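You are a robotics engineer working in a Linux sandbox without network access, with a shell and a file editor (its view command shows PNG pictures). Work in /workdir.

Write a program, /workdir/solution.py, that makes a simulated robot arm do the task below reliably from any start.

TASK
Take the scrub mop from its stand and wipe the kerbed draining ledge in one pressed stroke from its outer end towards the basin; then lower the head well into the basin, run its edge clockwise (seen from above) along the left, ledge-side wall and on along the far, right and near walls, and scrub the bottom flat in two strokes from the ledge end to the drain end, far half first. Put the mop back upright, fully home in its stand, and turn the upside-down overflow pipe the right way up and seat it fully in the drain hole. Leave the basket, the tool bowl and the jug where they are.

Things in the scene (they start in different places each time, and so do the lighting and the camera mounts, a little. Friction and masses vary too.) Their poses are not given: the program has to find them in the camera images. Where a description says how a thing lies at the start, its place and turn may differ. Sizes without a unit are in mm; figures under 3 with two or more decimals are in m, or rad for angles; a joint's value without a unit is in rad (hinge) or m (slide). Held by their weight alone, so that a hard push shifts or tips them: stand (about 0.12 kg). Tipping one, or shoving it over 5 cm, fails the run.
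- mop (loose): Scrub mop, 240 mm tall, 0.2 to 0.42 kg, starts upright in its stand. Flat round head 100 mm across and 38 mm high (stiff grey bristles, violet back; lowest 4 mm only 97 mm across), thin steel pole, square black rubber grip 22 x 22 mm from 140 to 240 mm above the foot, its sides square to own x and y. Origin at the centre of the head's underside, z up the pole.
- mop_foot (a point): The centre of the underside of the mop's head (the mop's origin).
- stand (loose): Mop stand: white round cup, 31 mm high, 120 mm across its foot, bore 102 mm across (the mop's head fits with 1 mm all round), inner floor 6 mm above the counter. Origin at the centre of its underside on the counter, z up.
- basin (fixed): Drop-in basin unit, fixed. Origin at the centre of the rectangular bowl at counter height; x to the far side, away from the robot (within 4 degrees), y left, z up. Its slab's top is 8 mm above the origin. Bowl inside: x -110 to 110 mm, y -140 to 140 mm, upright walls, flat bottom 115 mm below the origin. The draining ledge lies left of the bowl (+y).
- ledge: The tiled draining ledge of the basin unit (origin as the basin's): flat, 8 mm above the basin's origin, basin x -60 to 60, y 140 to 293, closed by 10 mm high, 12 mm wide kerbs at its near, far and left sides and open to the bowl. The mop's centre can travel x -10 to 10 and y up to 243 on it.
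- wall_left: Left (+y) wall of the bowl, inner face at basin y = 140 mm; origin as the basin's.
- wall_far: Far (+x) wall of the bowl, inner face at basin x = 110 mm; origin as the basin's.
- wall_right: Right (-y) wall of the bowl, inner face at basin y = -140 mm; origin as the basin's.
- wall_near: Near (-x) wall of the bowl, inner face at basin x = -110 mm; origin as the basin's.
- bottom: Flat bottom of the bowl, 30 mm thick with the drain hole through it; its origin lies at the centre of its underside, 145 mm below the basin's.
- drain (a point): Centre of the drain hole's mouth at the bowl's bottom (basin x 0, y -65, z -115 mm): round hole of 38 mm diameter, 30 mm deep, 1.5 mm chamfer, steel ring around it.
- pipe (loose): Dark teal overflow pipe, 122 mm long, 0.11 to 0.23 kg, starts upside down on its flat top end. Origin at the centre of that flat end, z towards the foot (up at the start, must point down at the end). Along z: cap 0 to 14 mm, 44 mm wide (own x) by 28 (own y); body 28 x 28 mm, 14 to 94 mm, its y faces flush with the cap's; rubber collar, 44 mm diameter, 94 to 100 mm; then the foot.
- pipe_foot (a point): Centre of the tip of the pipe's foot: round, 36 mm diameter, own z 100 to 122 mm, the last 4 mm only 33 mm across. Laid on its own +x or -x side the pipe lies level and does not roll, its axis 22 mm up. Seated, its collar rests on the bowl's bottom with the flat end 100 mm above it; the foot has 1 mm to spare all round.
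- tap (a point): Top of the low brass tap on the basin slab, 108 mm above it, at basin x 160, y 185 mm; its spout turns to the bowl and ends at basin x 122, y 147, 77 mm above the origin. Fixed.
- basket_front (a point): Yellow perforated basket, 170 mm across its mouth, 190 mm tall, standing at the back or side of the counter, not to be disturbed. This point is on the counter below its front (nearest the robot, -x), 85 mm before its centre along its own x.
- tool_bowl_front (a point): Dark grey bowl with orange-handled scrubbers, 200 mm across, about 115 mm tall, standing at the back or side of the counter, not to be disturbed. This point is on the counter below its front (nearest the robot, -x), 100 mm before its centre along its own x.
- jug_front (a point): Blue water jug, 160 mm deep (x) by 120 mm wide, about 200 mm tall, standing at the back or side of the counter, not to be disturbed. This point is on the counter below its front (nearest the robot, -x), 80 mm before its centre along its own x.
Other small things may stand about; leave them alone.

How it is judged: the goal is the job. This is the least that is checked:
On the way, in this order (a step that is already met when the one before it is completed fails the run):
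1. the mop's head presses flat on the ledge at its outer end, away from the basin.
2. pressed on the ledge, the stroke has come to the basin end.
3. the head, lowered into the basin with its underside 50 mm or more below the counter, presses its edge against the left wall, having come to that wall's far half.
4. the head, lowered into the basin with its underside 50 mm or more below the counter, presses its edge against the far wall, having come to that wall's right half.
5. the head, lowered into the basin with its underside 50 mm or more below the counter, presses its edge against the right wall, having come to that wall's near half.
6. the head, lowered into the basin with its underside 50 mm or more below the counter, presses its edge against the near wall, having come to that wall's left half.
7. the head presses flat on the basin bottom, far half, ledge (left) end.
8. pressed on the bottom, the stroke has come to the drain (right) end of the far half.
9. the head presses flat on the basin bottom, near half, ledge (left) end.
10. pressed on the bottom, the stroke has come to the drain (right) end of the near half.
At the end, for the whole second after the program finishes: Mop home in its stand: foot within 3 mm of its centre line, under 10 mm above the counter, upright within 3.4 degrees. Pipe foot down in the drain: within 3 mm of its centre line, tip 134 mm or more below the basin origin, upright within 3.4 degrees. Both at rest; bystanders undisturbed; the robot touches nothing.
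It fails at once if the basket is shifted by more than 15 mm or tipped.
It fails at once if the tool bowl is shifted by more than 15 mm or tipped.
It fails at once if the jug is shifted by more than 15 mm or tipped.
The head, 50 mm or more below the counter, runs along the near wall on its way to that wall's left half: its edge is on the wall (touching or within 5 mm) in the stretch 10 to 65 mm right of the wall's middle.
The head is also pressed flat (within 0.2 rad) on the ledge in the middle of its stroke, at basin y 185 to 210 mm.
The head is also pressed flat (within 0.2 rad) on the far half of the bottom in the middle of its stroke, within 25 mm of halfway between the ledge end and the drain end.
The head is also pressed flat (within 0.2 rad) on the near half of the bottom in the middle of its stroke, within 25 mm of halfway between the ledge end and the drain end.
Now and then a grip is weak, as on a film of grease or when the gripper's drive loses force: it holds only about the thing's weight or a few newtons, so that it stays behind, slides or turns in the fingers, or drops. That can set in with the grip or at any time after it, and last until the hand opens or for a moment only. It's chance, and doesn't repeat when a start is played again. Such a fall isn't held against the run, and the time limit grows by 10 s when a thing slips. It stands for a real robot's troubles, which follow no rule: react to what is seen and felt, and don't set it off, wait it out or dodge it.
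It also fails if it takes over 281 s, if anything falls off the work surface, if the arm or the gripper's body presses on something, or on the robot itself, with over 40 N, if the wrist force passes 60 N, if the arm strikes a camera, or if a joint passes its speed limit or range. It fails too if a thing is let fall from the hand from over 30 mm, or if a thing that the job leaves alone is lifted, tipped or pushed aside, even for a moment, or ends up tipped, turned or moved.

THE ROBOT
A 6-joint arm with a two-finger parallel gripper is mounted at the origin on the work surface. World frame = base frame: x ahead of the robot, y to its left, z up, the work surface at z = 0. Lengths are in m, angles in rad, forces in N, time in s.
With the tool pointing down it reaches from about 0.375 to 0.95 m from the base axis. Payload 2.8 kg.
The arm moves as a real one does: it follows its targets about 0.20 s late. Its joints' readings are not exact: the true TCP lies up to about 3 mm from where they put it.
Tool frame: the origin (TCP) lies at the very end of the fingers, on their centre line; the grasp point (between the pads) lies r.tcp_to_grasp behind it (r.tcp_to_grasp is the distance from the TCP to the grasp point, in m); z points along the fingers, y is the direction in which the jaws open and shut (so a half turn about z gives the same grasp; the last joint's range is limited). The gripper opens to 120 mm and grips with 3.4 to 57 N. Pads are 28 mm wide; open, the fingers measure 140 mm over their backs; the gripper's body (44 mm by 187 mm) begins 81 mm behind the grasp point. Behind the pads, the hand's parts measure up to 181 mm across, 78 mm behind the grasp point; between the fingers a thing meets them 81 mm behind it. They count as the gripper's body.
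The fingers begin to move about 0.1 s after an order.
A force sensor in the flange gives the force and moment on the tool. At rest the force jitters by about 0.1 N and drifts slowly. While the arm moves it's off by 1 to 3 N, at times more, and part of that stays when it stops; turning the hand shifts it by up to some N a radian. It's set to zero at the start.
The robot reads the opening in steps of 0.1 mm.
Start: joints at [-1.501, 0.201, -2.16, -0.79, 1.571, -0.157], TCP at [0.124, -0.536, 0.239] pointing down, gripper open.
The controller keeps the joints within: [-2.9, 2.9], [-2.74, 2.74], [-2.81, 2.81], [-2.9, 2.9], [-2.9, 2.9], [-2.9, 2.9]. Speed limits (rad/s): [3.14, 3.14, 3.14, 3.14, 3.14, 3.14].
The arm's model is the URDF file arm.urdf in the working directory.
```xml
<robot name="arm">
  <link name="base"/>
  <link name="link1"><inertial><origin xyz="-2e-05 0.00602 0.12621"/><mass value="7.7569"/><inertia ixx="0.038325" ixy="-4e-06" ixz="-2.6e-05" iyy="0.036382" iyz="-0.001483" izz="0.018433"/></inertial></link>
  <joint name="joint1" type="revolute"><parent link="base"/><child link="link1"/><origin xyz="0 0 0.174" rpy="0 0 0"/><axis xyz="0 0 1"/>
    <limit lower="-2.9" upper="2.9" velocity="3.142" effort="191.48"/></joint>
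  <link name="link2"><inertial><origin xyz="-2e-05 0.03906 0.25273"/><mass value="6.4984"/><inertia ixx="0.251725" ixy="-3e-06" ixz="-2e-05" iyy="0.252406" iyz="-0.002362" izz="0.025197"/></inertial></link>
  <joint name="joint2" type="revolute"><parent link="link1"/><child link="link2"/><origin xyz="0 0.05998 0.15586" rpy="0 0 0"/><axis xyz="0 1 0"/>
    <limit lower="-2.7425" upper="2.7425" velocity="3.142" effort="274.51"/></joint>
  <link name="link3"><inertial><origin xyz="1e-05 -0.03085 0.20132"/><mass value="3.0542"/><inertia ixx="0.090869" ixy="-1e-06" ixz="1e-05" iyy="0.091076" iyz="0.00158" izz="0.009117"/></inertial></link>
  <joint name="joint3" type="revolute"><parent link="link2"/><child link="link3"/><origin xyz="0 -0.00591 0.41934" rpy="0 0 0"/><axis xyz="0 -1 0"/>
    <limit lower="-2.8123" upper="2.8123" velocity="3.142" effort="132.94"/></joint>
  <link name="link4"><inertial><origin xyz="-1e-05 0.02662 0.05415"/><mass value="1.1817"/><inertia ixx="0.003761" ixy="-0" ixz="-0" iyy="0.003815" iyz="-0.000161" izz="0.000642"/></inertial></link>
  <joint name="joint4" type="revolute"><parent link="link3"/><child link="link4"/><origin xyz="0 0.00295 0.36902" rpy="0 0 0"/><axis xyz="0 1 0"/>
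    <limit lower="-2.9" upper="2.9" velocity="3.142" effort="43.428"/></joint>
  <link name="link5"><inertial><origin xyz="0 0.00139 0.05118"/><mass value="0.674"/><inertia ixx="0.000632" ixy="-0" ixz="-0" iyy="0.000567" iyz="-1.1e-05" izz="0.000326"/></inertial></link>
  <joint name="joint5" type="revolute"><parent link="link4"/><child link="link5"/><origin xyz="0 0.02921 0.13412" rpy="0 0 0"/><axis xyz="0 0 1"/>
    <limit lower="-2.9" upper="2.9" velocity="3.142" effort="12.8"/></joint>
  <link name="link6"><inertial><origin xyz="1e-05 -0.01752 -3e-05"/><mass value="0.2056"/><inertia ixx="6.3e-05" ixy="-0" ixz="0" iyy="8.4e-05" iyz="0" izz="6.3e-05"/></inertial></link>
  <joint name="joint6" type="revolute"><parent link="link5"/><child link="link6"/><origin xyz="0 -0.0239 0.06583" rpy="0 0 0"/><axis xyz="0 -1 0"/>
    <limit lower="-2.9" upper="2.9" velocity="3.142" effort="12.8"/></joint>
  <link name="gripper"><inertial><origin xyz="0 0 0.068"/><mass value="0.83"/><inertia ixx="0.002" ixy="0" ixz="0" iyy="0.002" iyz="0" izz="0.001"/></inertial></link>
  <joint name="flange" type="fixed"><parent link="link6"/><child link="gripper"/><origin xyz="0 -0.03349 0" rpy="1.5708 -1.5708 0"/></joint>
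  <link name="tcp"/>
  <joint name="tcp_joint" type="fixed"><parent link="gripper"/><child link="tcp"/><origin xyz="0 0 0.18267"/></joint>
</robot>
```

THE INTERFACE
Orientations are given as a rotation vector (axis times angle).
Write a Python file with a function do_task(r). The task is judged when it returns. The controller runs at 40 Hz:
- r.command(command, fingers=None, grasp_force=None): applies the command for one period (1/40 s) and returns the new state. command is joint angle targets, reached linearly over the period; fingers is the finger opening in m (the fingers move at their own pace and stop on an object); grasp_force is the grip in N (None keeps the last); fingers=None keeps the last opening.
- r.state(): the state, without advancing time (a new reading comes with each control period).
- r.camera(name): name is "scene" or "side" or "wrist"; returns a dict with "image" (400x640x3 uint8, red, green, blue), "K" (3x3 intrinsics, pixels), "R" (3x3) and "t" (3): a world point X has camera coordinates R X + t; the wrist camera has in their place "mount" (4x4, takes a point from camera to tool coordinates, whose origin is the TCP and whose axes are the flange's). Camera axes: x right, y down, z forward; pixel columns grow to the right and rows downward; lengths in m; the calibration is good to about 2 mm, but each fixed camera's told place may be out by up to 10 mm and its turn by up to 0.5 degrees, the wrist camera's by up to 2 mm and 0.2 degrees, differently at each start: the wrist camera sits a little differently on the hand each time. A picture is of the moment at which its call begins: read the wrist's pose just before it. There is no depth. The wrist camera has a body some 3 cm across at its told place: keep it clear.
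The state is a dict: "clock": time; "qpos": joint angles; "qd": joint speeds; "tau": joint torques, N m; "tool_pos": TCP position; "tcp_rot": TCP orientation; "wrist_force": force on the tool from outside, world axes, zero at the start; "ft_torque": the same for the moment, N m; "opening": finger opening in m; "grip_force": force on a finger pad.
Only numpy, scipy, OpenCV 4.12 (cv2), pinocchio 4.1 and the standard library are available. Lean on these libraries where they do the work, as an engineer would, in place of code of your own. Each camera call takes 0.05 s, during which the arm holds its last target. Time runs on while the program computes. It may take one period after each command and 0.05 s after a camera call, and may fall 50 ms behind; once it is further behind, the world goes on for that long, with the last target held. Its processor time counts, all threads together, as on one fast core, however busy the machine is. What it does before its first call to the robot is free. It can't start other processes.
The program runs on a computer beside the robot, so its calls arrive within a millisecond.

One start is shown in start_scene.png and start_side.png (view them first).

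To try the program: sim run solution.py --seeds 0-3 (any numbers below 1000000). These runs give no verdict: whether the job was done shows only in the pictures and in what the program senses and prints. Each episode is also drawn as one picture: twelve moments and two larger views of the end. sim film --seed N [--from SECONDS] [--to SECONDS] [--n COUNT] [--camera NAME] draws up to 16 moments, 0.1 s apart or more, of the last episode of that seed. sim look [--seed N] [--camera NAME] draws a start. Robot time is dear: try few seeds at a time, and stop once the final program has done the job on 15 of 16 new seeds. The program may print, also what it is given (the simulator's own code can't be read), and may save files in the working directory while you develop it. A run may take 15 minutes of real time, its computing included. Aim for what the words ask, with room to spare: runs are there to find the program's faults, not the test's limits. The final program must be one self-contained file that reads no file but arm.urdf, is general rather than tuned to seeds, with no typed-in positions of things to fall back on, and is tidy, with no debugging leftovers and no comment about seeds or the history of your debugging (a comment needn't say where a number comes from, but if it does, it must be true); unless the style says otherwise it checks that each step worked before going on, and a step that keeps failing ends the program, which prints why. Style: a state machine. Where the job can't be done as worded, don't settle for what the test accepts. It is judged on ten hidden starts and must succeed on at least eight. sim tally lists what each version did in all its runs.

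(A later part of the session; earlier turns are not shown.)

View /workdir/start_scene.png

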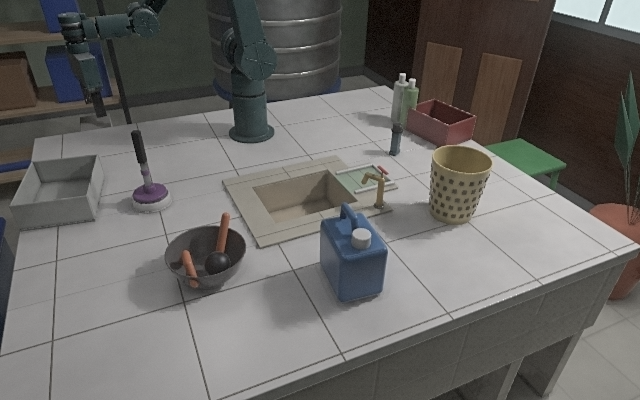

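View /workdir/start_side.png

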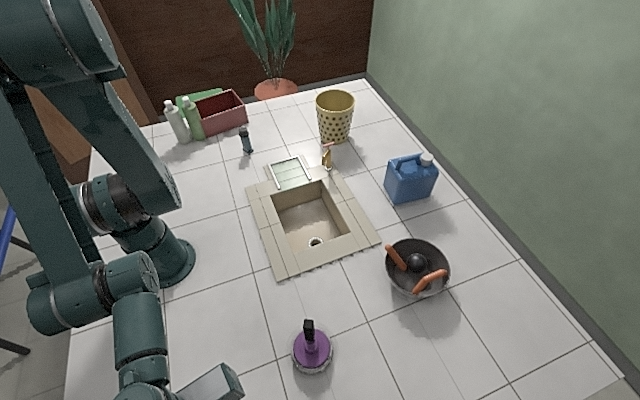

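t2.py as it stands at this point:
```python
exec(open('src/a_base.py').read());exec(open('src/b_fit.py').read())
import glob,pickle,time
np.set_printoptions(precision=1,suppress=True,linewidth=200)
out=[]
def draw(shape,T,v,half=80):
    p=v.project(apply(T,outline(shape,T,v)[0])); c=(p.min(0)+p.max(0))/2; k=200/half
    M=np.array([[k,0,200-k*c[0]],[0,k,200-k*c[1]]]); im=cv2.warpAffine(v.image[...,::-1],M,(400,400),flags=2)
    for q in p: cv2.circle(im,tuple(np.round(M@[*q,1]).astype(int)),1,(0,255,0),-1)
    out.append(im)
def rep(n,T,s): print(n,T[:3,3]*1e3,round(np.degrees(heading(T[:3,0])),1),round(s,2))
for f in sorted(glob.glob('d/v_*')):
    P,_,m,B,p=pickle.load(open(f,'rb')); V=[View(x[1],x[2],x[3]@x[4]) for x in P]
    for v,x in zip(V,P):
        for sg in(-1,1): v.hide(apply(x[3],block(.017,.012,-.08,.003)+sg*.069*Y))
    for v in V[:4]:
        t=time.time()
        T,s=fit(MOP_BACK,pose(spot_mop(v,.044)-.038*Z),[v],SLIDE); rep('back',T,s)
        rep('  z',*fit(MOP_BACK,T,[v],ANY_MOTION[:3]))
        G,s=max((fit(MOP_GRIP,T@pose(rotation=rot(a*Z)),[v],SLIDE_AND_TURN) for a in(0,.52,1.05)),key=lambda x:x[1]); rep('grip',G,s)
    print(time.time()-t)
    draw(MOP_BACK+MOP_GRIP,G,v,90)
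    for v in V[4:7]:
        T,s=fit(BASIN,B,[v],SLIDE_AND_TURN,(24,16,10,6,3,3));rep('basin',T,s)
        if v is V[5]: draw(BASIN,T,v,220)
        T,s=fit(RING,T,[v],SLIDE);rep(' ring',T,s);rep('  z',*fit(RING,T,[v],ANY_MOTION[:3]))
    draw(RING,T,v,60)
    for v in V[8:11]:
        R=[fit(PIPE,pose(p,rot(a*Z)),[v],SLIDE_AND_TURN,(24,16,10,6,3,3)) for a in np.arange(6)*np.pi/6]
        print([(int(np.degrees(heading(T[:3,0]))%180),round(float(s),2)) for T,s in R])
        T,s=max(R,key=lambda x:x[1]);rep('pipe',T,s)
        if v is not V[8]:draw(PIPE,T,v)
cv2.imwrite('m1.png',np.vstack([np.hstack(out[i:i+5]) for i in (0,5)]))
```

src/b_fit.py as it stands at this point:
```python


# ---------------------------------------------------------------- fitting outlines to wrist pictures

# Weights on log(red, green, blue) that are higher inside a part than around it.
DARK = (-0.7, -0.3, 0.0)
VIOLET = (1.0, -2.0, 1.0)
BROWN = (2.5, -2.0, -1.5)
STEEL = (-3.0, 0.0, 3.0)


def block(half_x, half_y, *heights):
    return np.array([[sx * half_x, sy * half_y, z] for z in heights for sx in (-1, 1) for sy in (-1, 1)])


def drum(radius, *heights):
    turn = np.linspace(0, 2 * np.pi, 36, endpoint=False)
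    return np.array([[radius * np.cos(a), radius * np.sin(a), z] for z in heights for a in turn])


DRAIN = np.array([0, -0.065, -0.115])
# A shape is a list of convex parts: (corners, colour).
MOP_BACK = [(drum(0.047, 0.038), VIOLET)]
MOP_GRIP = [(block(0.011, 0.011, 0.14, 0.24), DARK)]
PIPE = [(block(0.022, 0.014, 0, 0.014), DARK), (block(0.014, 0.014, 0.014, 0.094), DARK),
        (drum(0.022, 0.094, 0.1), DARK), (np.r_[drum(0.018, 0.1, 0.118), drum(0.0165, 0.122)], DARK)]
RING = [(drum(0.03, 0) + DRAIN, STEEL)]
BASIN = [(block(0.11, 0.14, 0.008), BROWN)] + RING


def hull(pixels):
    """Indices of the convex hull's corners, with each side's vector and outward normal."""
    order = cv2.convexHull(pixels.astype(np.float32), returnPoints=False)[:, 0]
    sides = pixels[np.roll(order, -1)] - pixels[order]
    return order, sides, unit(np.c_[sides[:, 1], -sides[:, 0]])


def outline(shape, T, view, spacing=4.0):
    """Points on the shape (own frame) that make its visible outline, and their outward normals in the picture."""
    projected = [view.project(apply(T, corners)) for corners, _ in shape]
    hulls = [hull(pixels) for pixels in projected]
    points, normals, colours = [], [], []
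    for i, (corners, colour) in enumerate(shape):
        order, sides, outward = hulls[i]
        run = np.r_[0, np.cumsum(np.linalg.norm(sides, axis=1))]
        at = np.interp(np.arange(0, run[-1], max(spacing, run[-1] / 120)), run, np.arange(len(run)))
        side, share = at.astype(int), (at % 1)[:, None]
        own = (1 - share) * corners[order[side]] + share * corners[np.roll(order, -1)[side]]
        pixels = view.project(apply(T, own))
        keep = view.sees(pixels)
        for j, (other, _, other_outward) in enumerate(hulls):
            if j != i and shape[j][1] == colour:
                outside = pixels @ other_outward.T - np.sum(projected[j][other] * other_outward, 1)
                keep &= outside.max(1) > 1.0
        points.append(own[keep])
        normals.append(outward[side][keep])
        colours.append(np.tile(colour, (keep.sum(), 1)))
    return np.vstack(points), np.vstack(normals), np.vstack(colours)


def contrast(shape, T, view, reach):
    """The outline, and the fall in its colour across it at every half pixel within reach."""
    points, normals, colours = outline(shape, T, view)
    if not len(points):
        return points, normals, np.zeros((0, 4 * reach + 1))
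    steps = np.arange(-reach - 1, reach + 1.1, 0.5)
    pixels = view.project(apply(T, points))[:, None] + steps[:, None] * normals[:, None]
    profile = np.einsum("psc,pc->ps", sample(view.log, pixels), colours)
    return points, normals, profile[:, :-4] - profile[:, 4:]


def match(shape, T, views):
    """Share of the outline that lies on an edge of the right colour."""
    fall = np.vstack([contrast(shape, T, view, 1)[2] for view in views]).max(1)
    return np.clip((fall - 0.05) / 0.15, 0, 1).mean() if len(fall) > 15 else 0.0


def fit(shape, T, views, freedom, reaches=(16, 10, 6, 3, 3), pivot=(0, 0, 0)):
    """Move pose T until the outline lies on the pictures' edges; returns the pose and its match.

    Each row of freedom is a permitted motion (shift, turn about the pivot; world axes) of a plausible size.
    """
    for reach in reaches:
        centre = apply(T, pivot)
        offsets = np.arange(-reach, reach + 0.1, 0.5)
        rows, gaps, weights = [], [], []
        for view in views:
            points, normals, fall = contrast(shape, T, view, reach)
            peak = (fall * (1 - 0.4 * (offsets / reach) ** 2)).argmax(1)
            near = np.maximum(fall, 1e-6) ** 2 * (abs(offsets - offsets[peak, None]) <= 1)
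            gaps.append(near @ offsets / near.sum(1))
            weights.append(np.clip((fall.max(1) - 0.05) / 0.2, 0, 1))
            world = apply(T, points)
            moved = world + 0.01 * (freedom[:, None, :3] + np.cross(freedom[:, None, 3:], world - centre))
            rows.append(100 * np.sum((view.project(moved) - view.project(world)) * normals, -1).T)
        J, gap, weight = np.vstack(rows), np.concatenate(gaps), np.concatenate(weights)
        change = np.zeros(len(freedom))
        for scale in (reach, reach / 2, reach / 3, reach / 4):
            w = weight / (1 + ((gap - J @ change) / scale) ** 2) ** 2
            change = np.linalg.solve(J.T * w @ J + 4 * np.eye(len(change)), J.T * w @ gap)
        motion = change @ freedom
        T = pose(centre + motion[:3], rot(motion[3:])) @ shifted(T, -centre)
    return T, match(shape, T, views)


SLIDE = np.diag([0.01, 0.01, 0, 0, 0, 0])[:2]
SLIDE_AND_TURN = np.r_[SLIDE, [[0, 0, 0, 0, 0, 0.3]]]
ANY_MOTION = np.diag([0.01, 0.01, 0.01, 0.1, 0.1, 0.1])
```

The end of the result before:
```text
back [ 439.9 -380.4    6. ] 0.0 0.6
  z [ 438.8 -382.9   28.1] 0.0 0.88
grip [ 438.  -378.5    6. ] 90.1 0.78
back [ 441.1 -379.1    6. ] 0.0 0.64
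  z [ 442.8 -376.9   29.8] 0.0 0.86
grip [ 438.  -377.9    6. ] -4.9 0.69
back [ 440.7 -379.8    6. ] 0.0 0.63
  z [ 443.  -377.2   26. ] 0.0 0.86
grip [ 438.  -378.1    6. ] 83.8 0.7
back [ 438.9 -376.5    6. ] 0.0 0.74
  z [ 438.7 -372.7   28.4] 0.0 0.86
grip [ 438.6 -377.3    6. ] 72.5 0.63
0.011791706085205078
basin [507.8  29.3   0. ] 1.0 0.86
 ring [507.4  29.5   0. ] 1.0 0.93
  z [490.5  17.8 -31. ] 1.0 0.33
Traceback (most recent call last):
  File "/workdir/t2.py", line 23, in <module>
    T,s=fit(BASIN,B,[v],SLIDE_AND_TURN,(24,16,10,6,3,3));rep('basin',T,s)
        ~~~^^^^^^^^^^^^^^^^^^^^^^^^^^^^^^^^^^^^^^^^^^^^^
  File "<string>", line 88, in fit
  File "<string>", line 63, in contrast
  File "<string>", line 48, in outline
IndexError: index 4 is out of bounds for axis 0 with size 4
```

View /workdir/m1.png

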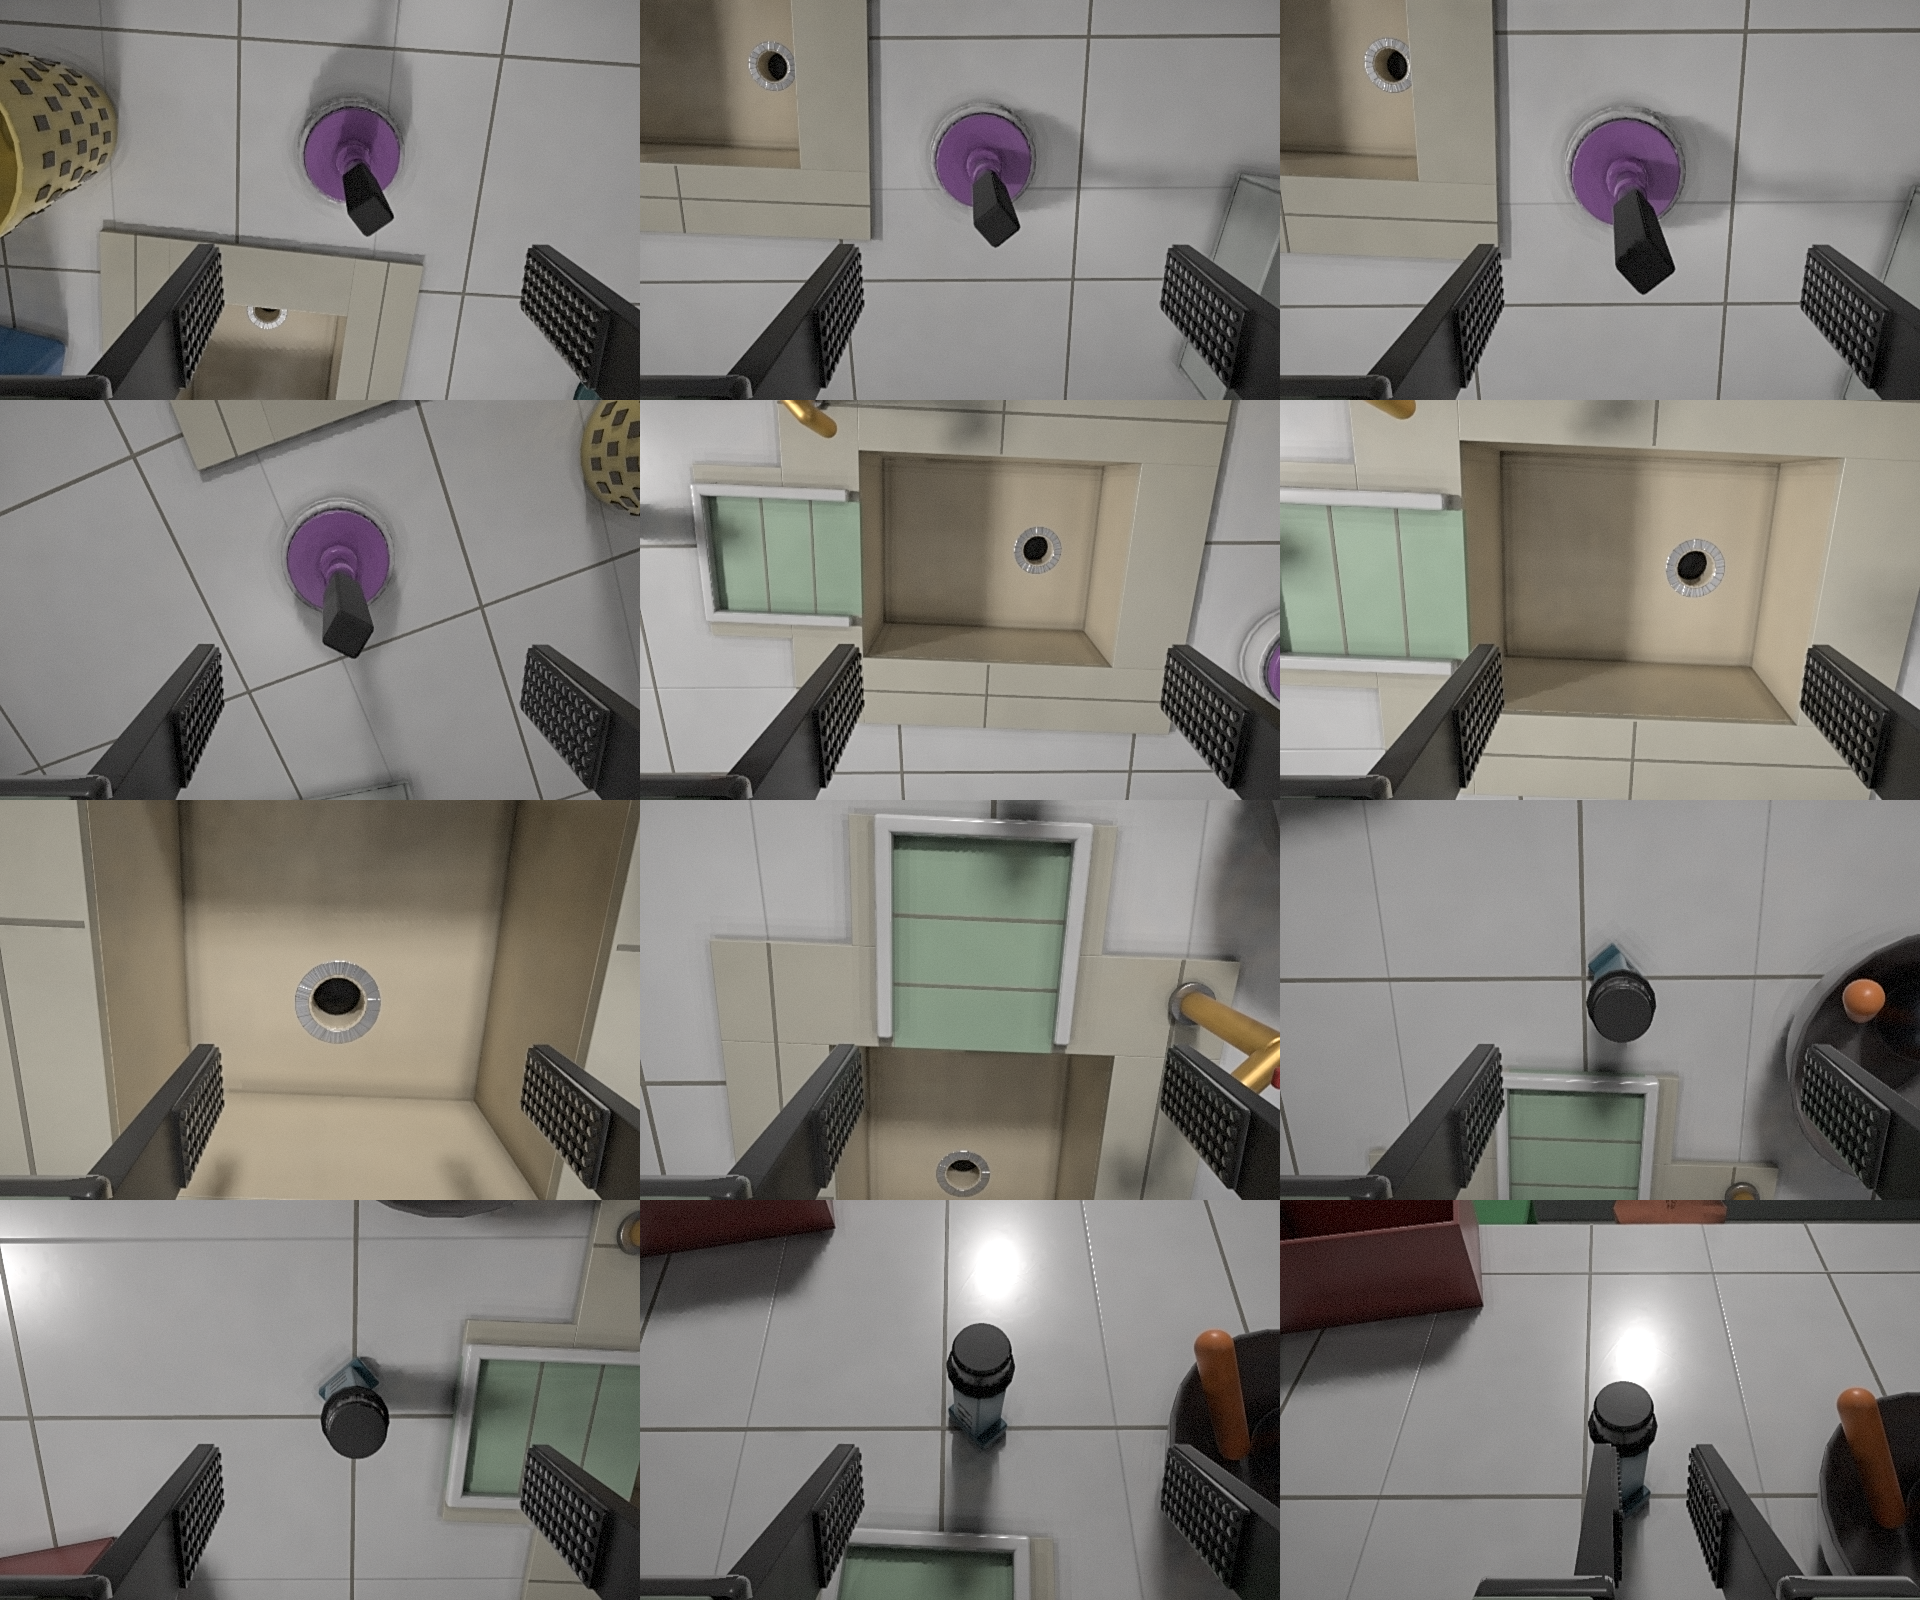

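```bash
cd /workdir; sed -i 's|np.arange(0, run\[-1\], max(spacing, run\[-1\] / 120))|np.arange(0, run[-1] - 1, max(spacing, run[-1] / 120))|; s/drum(0.047, 0.038)/drum(0.0495, 0.036)/' src/b_fit.py; python3 t2.py; cat > t3.py <<'E'
exec(open('src/a_base.py').read());exec(open('src/b_fit.py').read())
import glob,pickle
for f in sorted(glob.glob('d/v_*')):
    P,_,m,B,p=pickle.load(open(f,'rb')); V=[View(x[1],x[2],x[3]@x[4]) for x in P]
    for r in (.028,.029,.03,.031,.032):
        S=[(drum(r,0)+DRAIN,STEEL)];T,s=fit(S,B,V[6:7],SLIDE);print(r,s,contrast(S,T,V[6],2)[2].mean(0).round(2))
    for z in (.026,.03,.034,.038):
        S=[(drum(.05,z),VIOLET)];T,s=fit(S,pose(m+.006*Z),V[2:3],SLIDE);print(z,s,T[:2,3],contrast(S,T,V[2],2)[2].mean(0).round(2))
cv2.imwrite('m2.png',cv2.resize(np.hstack([P[2][1][80:280,240:440],P[4][1][:200,:200]*0,P[10][1][80:280,250:450]])[...,::-1],None,fx=3,fy=3,interpolation=2))
E
python3 t3.py
```

View /workdir/m1.png

```text
back [ 437.6 -378.5    6. ] 0.0 0.87
  z [ 437.6 -378.8    7.5] 0.0 0.88
grip [ 438.  -378.5    6. ] 90.2 0.78
back [ 438.8 -377.3    6. ] 0.0 0.86
  z [ 439.1 -377.3    9.1] 0.0 0.86
grip [ 438.2 -377.8    6. ] 84.7 0.68
back [ 438.9 -377.7    6. ] 0.0 0.86
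  z [ 439.3 -377.6    8.3] 0.0 0.86
grip [ 438.  -378.1    6. ] -6.2 0.7
back [ 437.9 -377.     6. ] 0.0 0.86
  z [ 438.2 -375.9    9.5] 0.0 0.86
grip [ 438.6 -377.3    6. ] 72.5 0.63
0.013921499252319336
basin [507.8  29.3   0. ] 1.0 0.86
 ring [507.4  29.5   0. ] 1.0 0.93
  z [490.9  17.3 -32.1] 1.0 0.34
basin [508.5  28.9   0. ] 1.1 0.89
 ring [508.2  28.9   0. ] 1.1 0.93
  z [490.3   8.7 -62.3] 1.1 0.4
basin [509.1  29.2   0. ] 1.2 0.85
 ring [509.   29.5   0. ] 1.2 0.91
  z [508.5  30.8   7.1] 1.2 0.94
[(5, 0.76), (65, 0.69), (70, 0.69), (88, 0.76), (143, 0.95), (143, 0.95)]
pipe [517.6 480.8   0. ] 143.9 0.95
[(0, 0.91), (1, 0.87), (64, 0.71), (124, 0.82), (144, 0.87), (177, 0.92)]
pipe [517.4 480.6   0. ] 177.2 0.92
[(15, 0.86), (17, 0.86), (61, 0.77), (118, 0.74), (145, 0.91), (148, 0.87)]
pipe [518.4 481.9   0. ] 145.6 0.91
back [ 412.9 -306.1    6. ] 0.0 0.88
  z [ 412.9 -306.     5.7] 0.0 0.88
grip [ 412.5 -306.3    6. ] 30.2 0.86
back [ 414.3 -307.2    6. ] 0.0 0.86
  z [ 414.2 -307.4    6.2] 0.0 0.87
grip [ 413.8 -308.4    6. ] 25.1 0.78
back [ 413.6 -308.3    6. ] 0.0 0.87
  z [ 411.8 -308.4    0.5] 0.0 0.86
grip [ 414.  -308.5    6. ] 25.6 0.77
back [ 415. -307.    6.] 0.0 0.84
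  z [ 414.6 -309.2    1.2] 0.0 0.85
grip [ 416.3 -308.6    6. ] 6.5 0.63
0.012749195098876953
basin [515.5  30.7   0. ] -2.4 0.87
 ring [515.1  30.7   0. ] -2.4 0.97
  z [515.4  31.    2.1] -2.4 0.97
basin [516.1  30.5   0. ] -2.4 0.9
 ring [515.7  30.5   0. ] -2.4 0.97
  z [506.9  19.1 -38.6] -2.4 0.51
basin [518.9  30.8   0. ] -2.4 0.93
 ring [518.4  31.    0. ] -2.4 0.92
  z [518.3  32.6   6.2] -2.4 0.94
[(13, 0.73), (83, 0.77), (85, 0.79), (133, 0.95), (133, 0.95), (133, 0.95)]
pipe [567.6 425.4   0. ] 133.7 0.95
[(3, 0.79), (3, 0.79), (78, 0.77), (134, 0.96), (134, 0.96), (134, 0.96)]
pipe [565.6 425.6   0. ] 134.3 0.96
[(10, 0.84), (9, 0.84), (66, 0.81), (131, 0.84), (136, 0.81), (156, 0.85)]
pipe [568.4 425.3   0. ] 156.4 0.85
0.028 0.2792123476664226 [ 0.03  0.03  0.04  0.05  0.05  0.04  0.02  0.01 -0.  ]
0.029 0.24889355321084297 [ 0.03  0.03  0.04  0.05  0.05  0.04  0.03  0.01 -0.01]
0.03 0.24190910657246908 [ 0.02  0.03  0.03  0.04  0.04  0.04  0.02  0.01 -0.  ]
0.031 0.9406405396722443 [0.12 0.15 0.17 0.18 0.18 0.17 0.15 0.13 0.12]
0.032 0.7447087200367508 [0.14 0.15 0.15 0.16 0.15 0.13 0.11 0.09 0.08]
0.026 0.8576123638758585 [ 0.43601162 -0.3789154 ] [0.08 0.11 0.15 0.18 0.2  0.2  0.2  0.18 0.17]
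0.03 0.8620087230906767 [ 0.43732241 -0.37821988] [0.12 0.15 0.17 0.19 0.2  0.21 0.21 0.19 0.16]
0.034 0.8632122342900713 [ 0.43842568 -0.37769024] [0.14 0.16 0.18 0.2  0.22 0.21 0.18 0.14 0.1 ]
0.038 0.8686183695592187 [ 0.43889191 -0.37758455] [0.16 0.18 0.2  0.22 0.21 0.19 0.15 0.1  0.07]
0.028 0.17863408194647898 [ 0.01  0.01  0.02  0.02  0.02  0.02  0.01  0.   -0.  ]
0.029 0.15073697284985615 [0.01 0.01 0.01 0.01 0.02 0.02 0.01 0.01 0.  ]
0.03 0.13734843333562216 [ 0.01  0.01  0.01  0.01  0.02  0.01  0.01  0.   -0.  ]
0.031 0.11660650357678161 [0.01 0.01 0.01 0.01 0.01 0.01 0.01 0.02 0.02]
0.032 0.11206734238039469 [0.02 0.01 0.01 0.01 0.01 0.02 0.02 0.01 0.01]
0.026 0.86067205835059 [ 0.41076698 -0.30859827] [0.09 0.13 0.17 0.19 0.2  0.2  0.18 0.17 0.16]
0.03 0.8635934004707944 [ 0.41186185 -0.30866676] [0.13 0.17 0.19 0.2  0.2  0.19 0.17 0.15 0.14]
0.034 0.8568792006548713 [ 0.4137149  -0.30757044] [0.15 0.17 0.18 0.2  0.21 0.2  0.17 0.14 0.1 ]
0.038 0.8544599621794945 [ 0.41432957 -0.30702307] [0.16 0.18 0.2  0.21 0.2  0.17 0.14 0.1  0.07]
```

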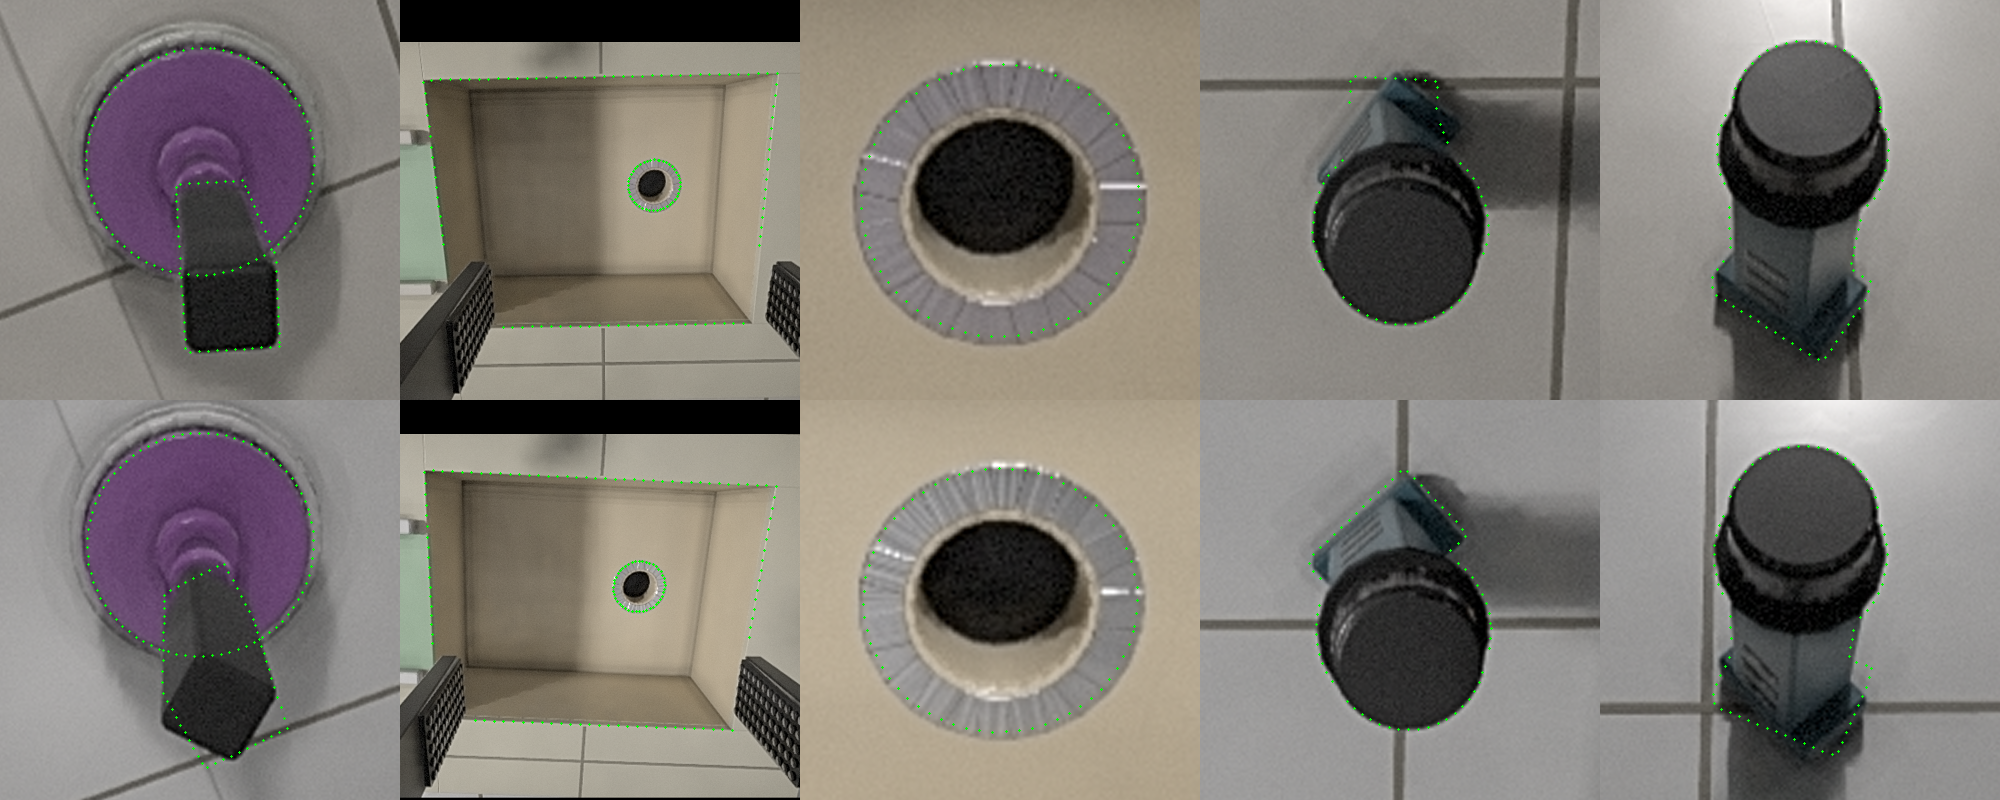

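```bash
cd /workdir; python3 - <<'E'
s=open('src/b_fit.py').read()
i=s.index("DARK =");j=s.index("def block")
s=s[:i]+'''DARK = (-0.4, -0.3, 0.0)
BLACK = (-0.9, 0.7, -0.5)
TEAL = (-2.4, 1.0, 1.0)
VIOLET = (1.5, -3.0, 1.5)
BROWN = (2.5, -2.0, -1.5)
STEEL = (-3.0, 0.0, 3.0)


'''+s[j:]
i=s.index("# A shape is");j=s.index("def hull")
s=s[:i]+'''# A shape is a list of convex parts: (corners, colour). Flat parts hide nothing.
MOP = [(drum(0.0495, 0.036), VIOLET), (block(0.0105, 0.0105, 0.14, 0.24), BLACK)]
PIPE = [(block(0.022, 0.014, 0, 0.014), TEAL), (block(0.014, 0.014, 0.014, 0.094), TEAL),
        (drum(0.022, 0.094, 0.1), DARK), (np.r_[drum(0.018, 0.1, 0.118), drum(0.0165, 0.122)], DARK)]
RING = [(drum(0.031, 0) + DRAIN, STEEL)]
BASIN = [(block(0.11, 0.14, 0.008), BROWN)] + RING


'''+s[j:]
s=s.replace("shape[j][1] == colour","np.ptp(shape[j][0][:, 2]) > 0")
s=s.replace("np.arange(-reach - 1, reach + 1.1, 0.5)","np.arange(-reach - 1.5, reach + 1.6, 0.5)").replace("profile[:, :-4] - profile[:, 4:]","profile[:, :-6] - profile[:, 6:]")
s=s.replace("np.clip((fall - 0.05) / 0.15, 0, 1).mean()","np.tanh(fall / EDGE).mean()").replace("contrast(shape, T, view, 1)[2] for view in views]).max(1)","contrast(shape, T, view, 0)[2] for view in views])")
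s=s.replace("STEEL = (-3.0, 0.0, 3.0)\n","STEEL = (-3.0, 0.0, 3.0)\nEDGE = 0.25  # fall in such a weighted colour across a clear edge\n")
s=s.replace("np.maximum(fall, 1e-6) ** 2 * (abs(offsets - offsets[peak, None]) <= 1)","np.maximum(fall - top[:, None] / 2, 1e-6) * (abs(offsets - offsets[peak, None]) <= 3)")
s=s.replace("            near =","            top = fall[np.arange(len(peak)), peak]\n            near =").replace("np.clip((fall.max(1) - 0.05) / 0.2, 0, 1)","np.clip(top / EDGE - 0.3, 0, 1)").replace("reaches=(16, 10, 6, 3, 3)","reaches=(7, 5, 4, 4)")
s=s.replace('''SLIDE = np''','''def search(shape, T, view, radius, step=2):
    """Slide pose T level to where its outline, shifted by up to radius pixels, matches best."""
    points, normals, colours = outline(shape, T, view)
    if len(points) < 15:
        return T, 0.0
    few = slice(None, None, 1 + len(points) // 90)
    world, normals, colours = apply(T, points[few]), normals[few], colours[few].astype(np.float32)
    shifts = np.mgrid[-radius:radius + 1:step, -radius:radius + 1:step].reshape(2, -1).T
    pixels = view.project(world)[:, None] + shifts
    across = sample(view.log, pixels - 2 * normals[:, None]) - sample(view.log, pixels + 2 * normals[:, None])
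    score = np.tanh((across @ colours[..., None])[..., 0] / EDGE).mean(0)
    middle = world.mean(0)
    found = view.on_plane(view.project(middle) + shifts[score.argmax()], middle[2])
    return shifted(T, found - middle), score.max()


def locate(shape, guesses, views, radius=30):
    """The best of several guessed resting poses, slid and turned to fit the views, and its match."""
    found = sorted((search(shape, T, views[0], radius) for T in guesses), key=lambda f: -f[1])
    return max((fit(shape, T, views, SLIDE_AND_TURN) for T, _ in found[:4]), key=lambda f: f[1])


def turns(T, period, count):
    """Pose T turned about the vertical to evenly spaced headings."""
    return [pose(T[:3, 3], rot(a * Z) @ T[:3, :3]) for a in np.arange(count) * period / count]


SLIDE = np''',1)
open('src/b_fit.py','w').write(s)
s=open('t2.py').read()
i=s.index("    for v in V[:4]")
s=s[:i]+'''    for v in V[:4]:
        t=time.time()
        G,s=locate(MOP,turns(pose(m+.006*Z),np.pi/2,9),[v]); rep('mop',G,s)
        A,s=fit(MOP,G,[v],ANY_MOTION); rep('   any',A,s); print('      ',A[:2,2]*1e3)
    print(time.time()-t)
    draw(MOP,G,v,90)
    for v in V[4:7]:
        T,s=locate(BASIN,[B],[v]);rep('basin',T,s)
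        if v is V[5]: draw(BASIN,T,v,220)
        T,s=fit(RING,T,[v],SLIDE);rep(' ring',T,s);rep('  z',*fit(RING,T,[v],ANY_MOTION[:3]))
    draw(RING,T,v,60)
    for v in V[8:11]:
        t=time.time()
        T,s=locate(PIPE,turns(pose(p),np.pi,18),[v]);rep('pipe',T,s)
        if v is not V[8]:draw(PIPE,T,v)
    print(time.time()-t)
cv2.imwrite('m1.png',np.vstack([np.hstack(out[i:i+5]) for i in (0,5)]))
'''
open('t2.py','w').write(s)
E
python3 t2.py
```

View /workdir/m1.png

```text
mop [ 437.4 -378.3    6. ] 78.9 0.94
   any [ 437.5 -378.     5.6] 79.3 0.95
       [-1.6 -2.5]
mop [ 438.1 -378.     6. ] 75.5 0.89
   any [ 438.  -377.6    5.5] 76.7 0.91
       [ 0.4 -4. ]
mop [ 438.2 -378.2    6. ] 79.3 0.84
   any [ 438.  -378.     5.1] 77.9 0.89
       [-0.3 -2.9]
mop [ 438.2 -377.8    6. ] 72.4 0.88
   any [ 437.8 -377.5    5.1] 72.7 0.88
       [ 2.6 -2.8]
0.03551149368286133
basin [507.9  29.3   0. ] 1.0 0.79
 ring [507.6  29.8   0. ] 1.0 0.78
  z [507.4  29.6  -1.2] 1.0 0.78
basin [508.5  28.9   0. ] 1.0 0.82
 ring [508.2  29.    0. ] 1.0 0.78
  z [508.   28.9  -0.9] 1.0 0.78
basin [509.1  29.2   0. ] 1.0 0.76
 ring [509.   29.2   0. ] 1.0 0.77
  z [509.   29.2  -0. ] 1.0 0.77
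pipe [517.8 480.5  -0. ] 142.9 0.82
pipe [517.3 481.   -0. ] 145.0 0.82
pipe [518.4 482.2  -0. ] 144.3 0.82
0.08270549774169922
mop [ 412.7 -305.8    6. ] 36.3 0.94
   any [ 412.6 -305.4    3.7] 36.7 0.96
       [ 0.1 -1.5]
mop [ 413.5 -307.7    6. ] 34.2 0.92
   any [ 413.1 -307.7    3.2] 34.1 0.92
       [-2.  -1.9]
mop [ 413.4 -308.2    6. ] 32.5 0.88
   any [ 412.8 -308.     2.3] 34.8 0.92
       [-2.5 -1.9]
mop [ 415.  -307.5    6. ] 42.0 0.87
   any [ 414.8 -308.     3.3] 42.0 0.88
       [-0.4 -2.6]
0.027933359146118164
basin [515.5  30.8   0. ] -2.4 0.78
 ring [515.3  31.    0. ] -2.4 0.8
  z [515.   30.7  -1.9] -2.4 0.81
basin [516.   30.6   0. ] -2.4 0.79
 ring [515.8  30.8   0. ] -2.4 0.81
  z [515.7  30.8  -0.1] -2.4 0.81
basin [518.7  31.   -0. ] -2.6 0.82
 ring [518.7  31.   -0. ] -2.6 0.78
  z [518.7  30.8  -0.7] -2.6 0.78
pipe [567.7 425.3   0. ] 134.4 0.85
pipe [565.5 425.8   0. ] 133.8 0.86
pipe [568.2 425.5  -0. ] 128.1 0.73
0.06502223014831543
```

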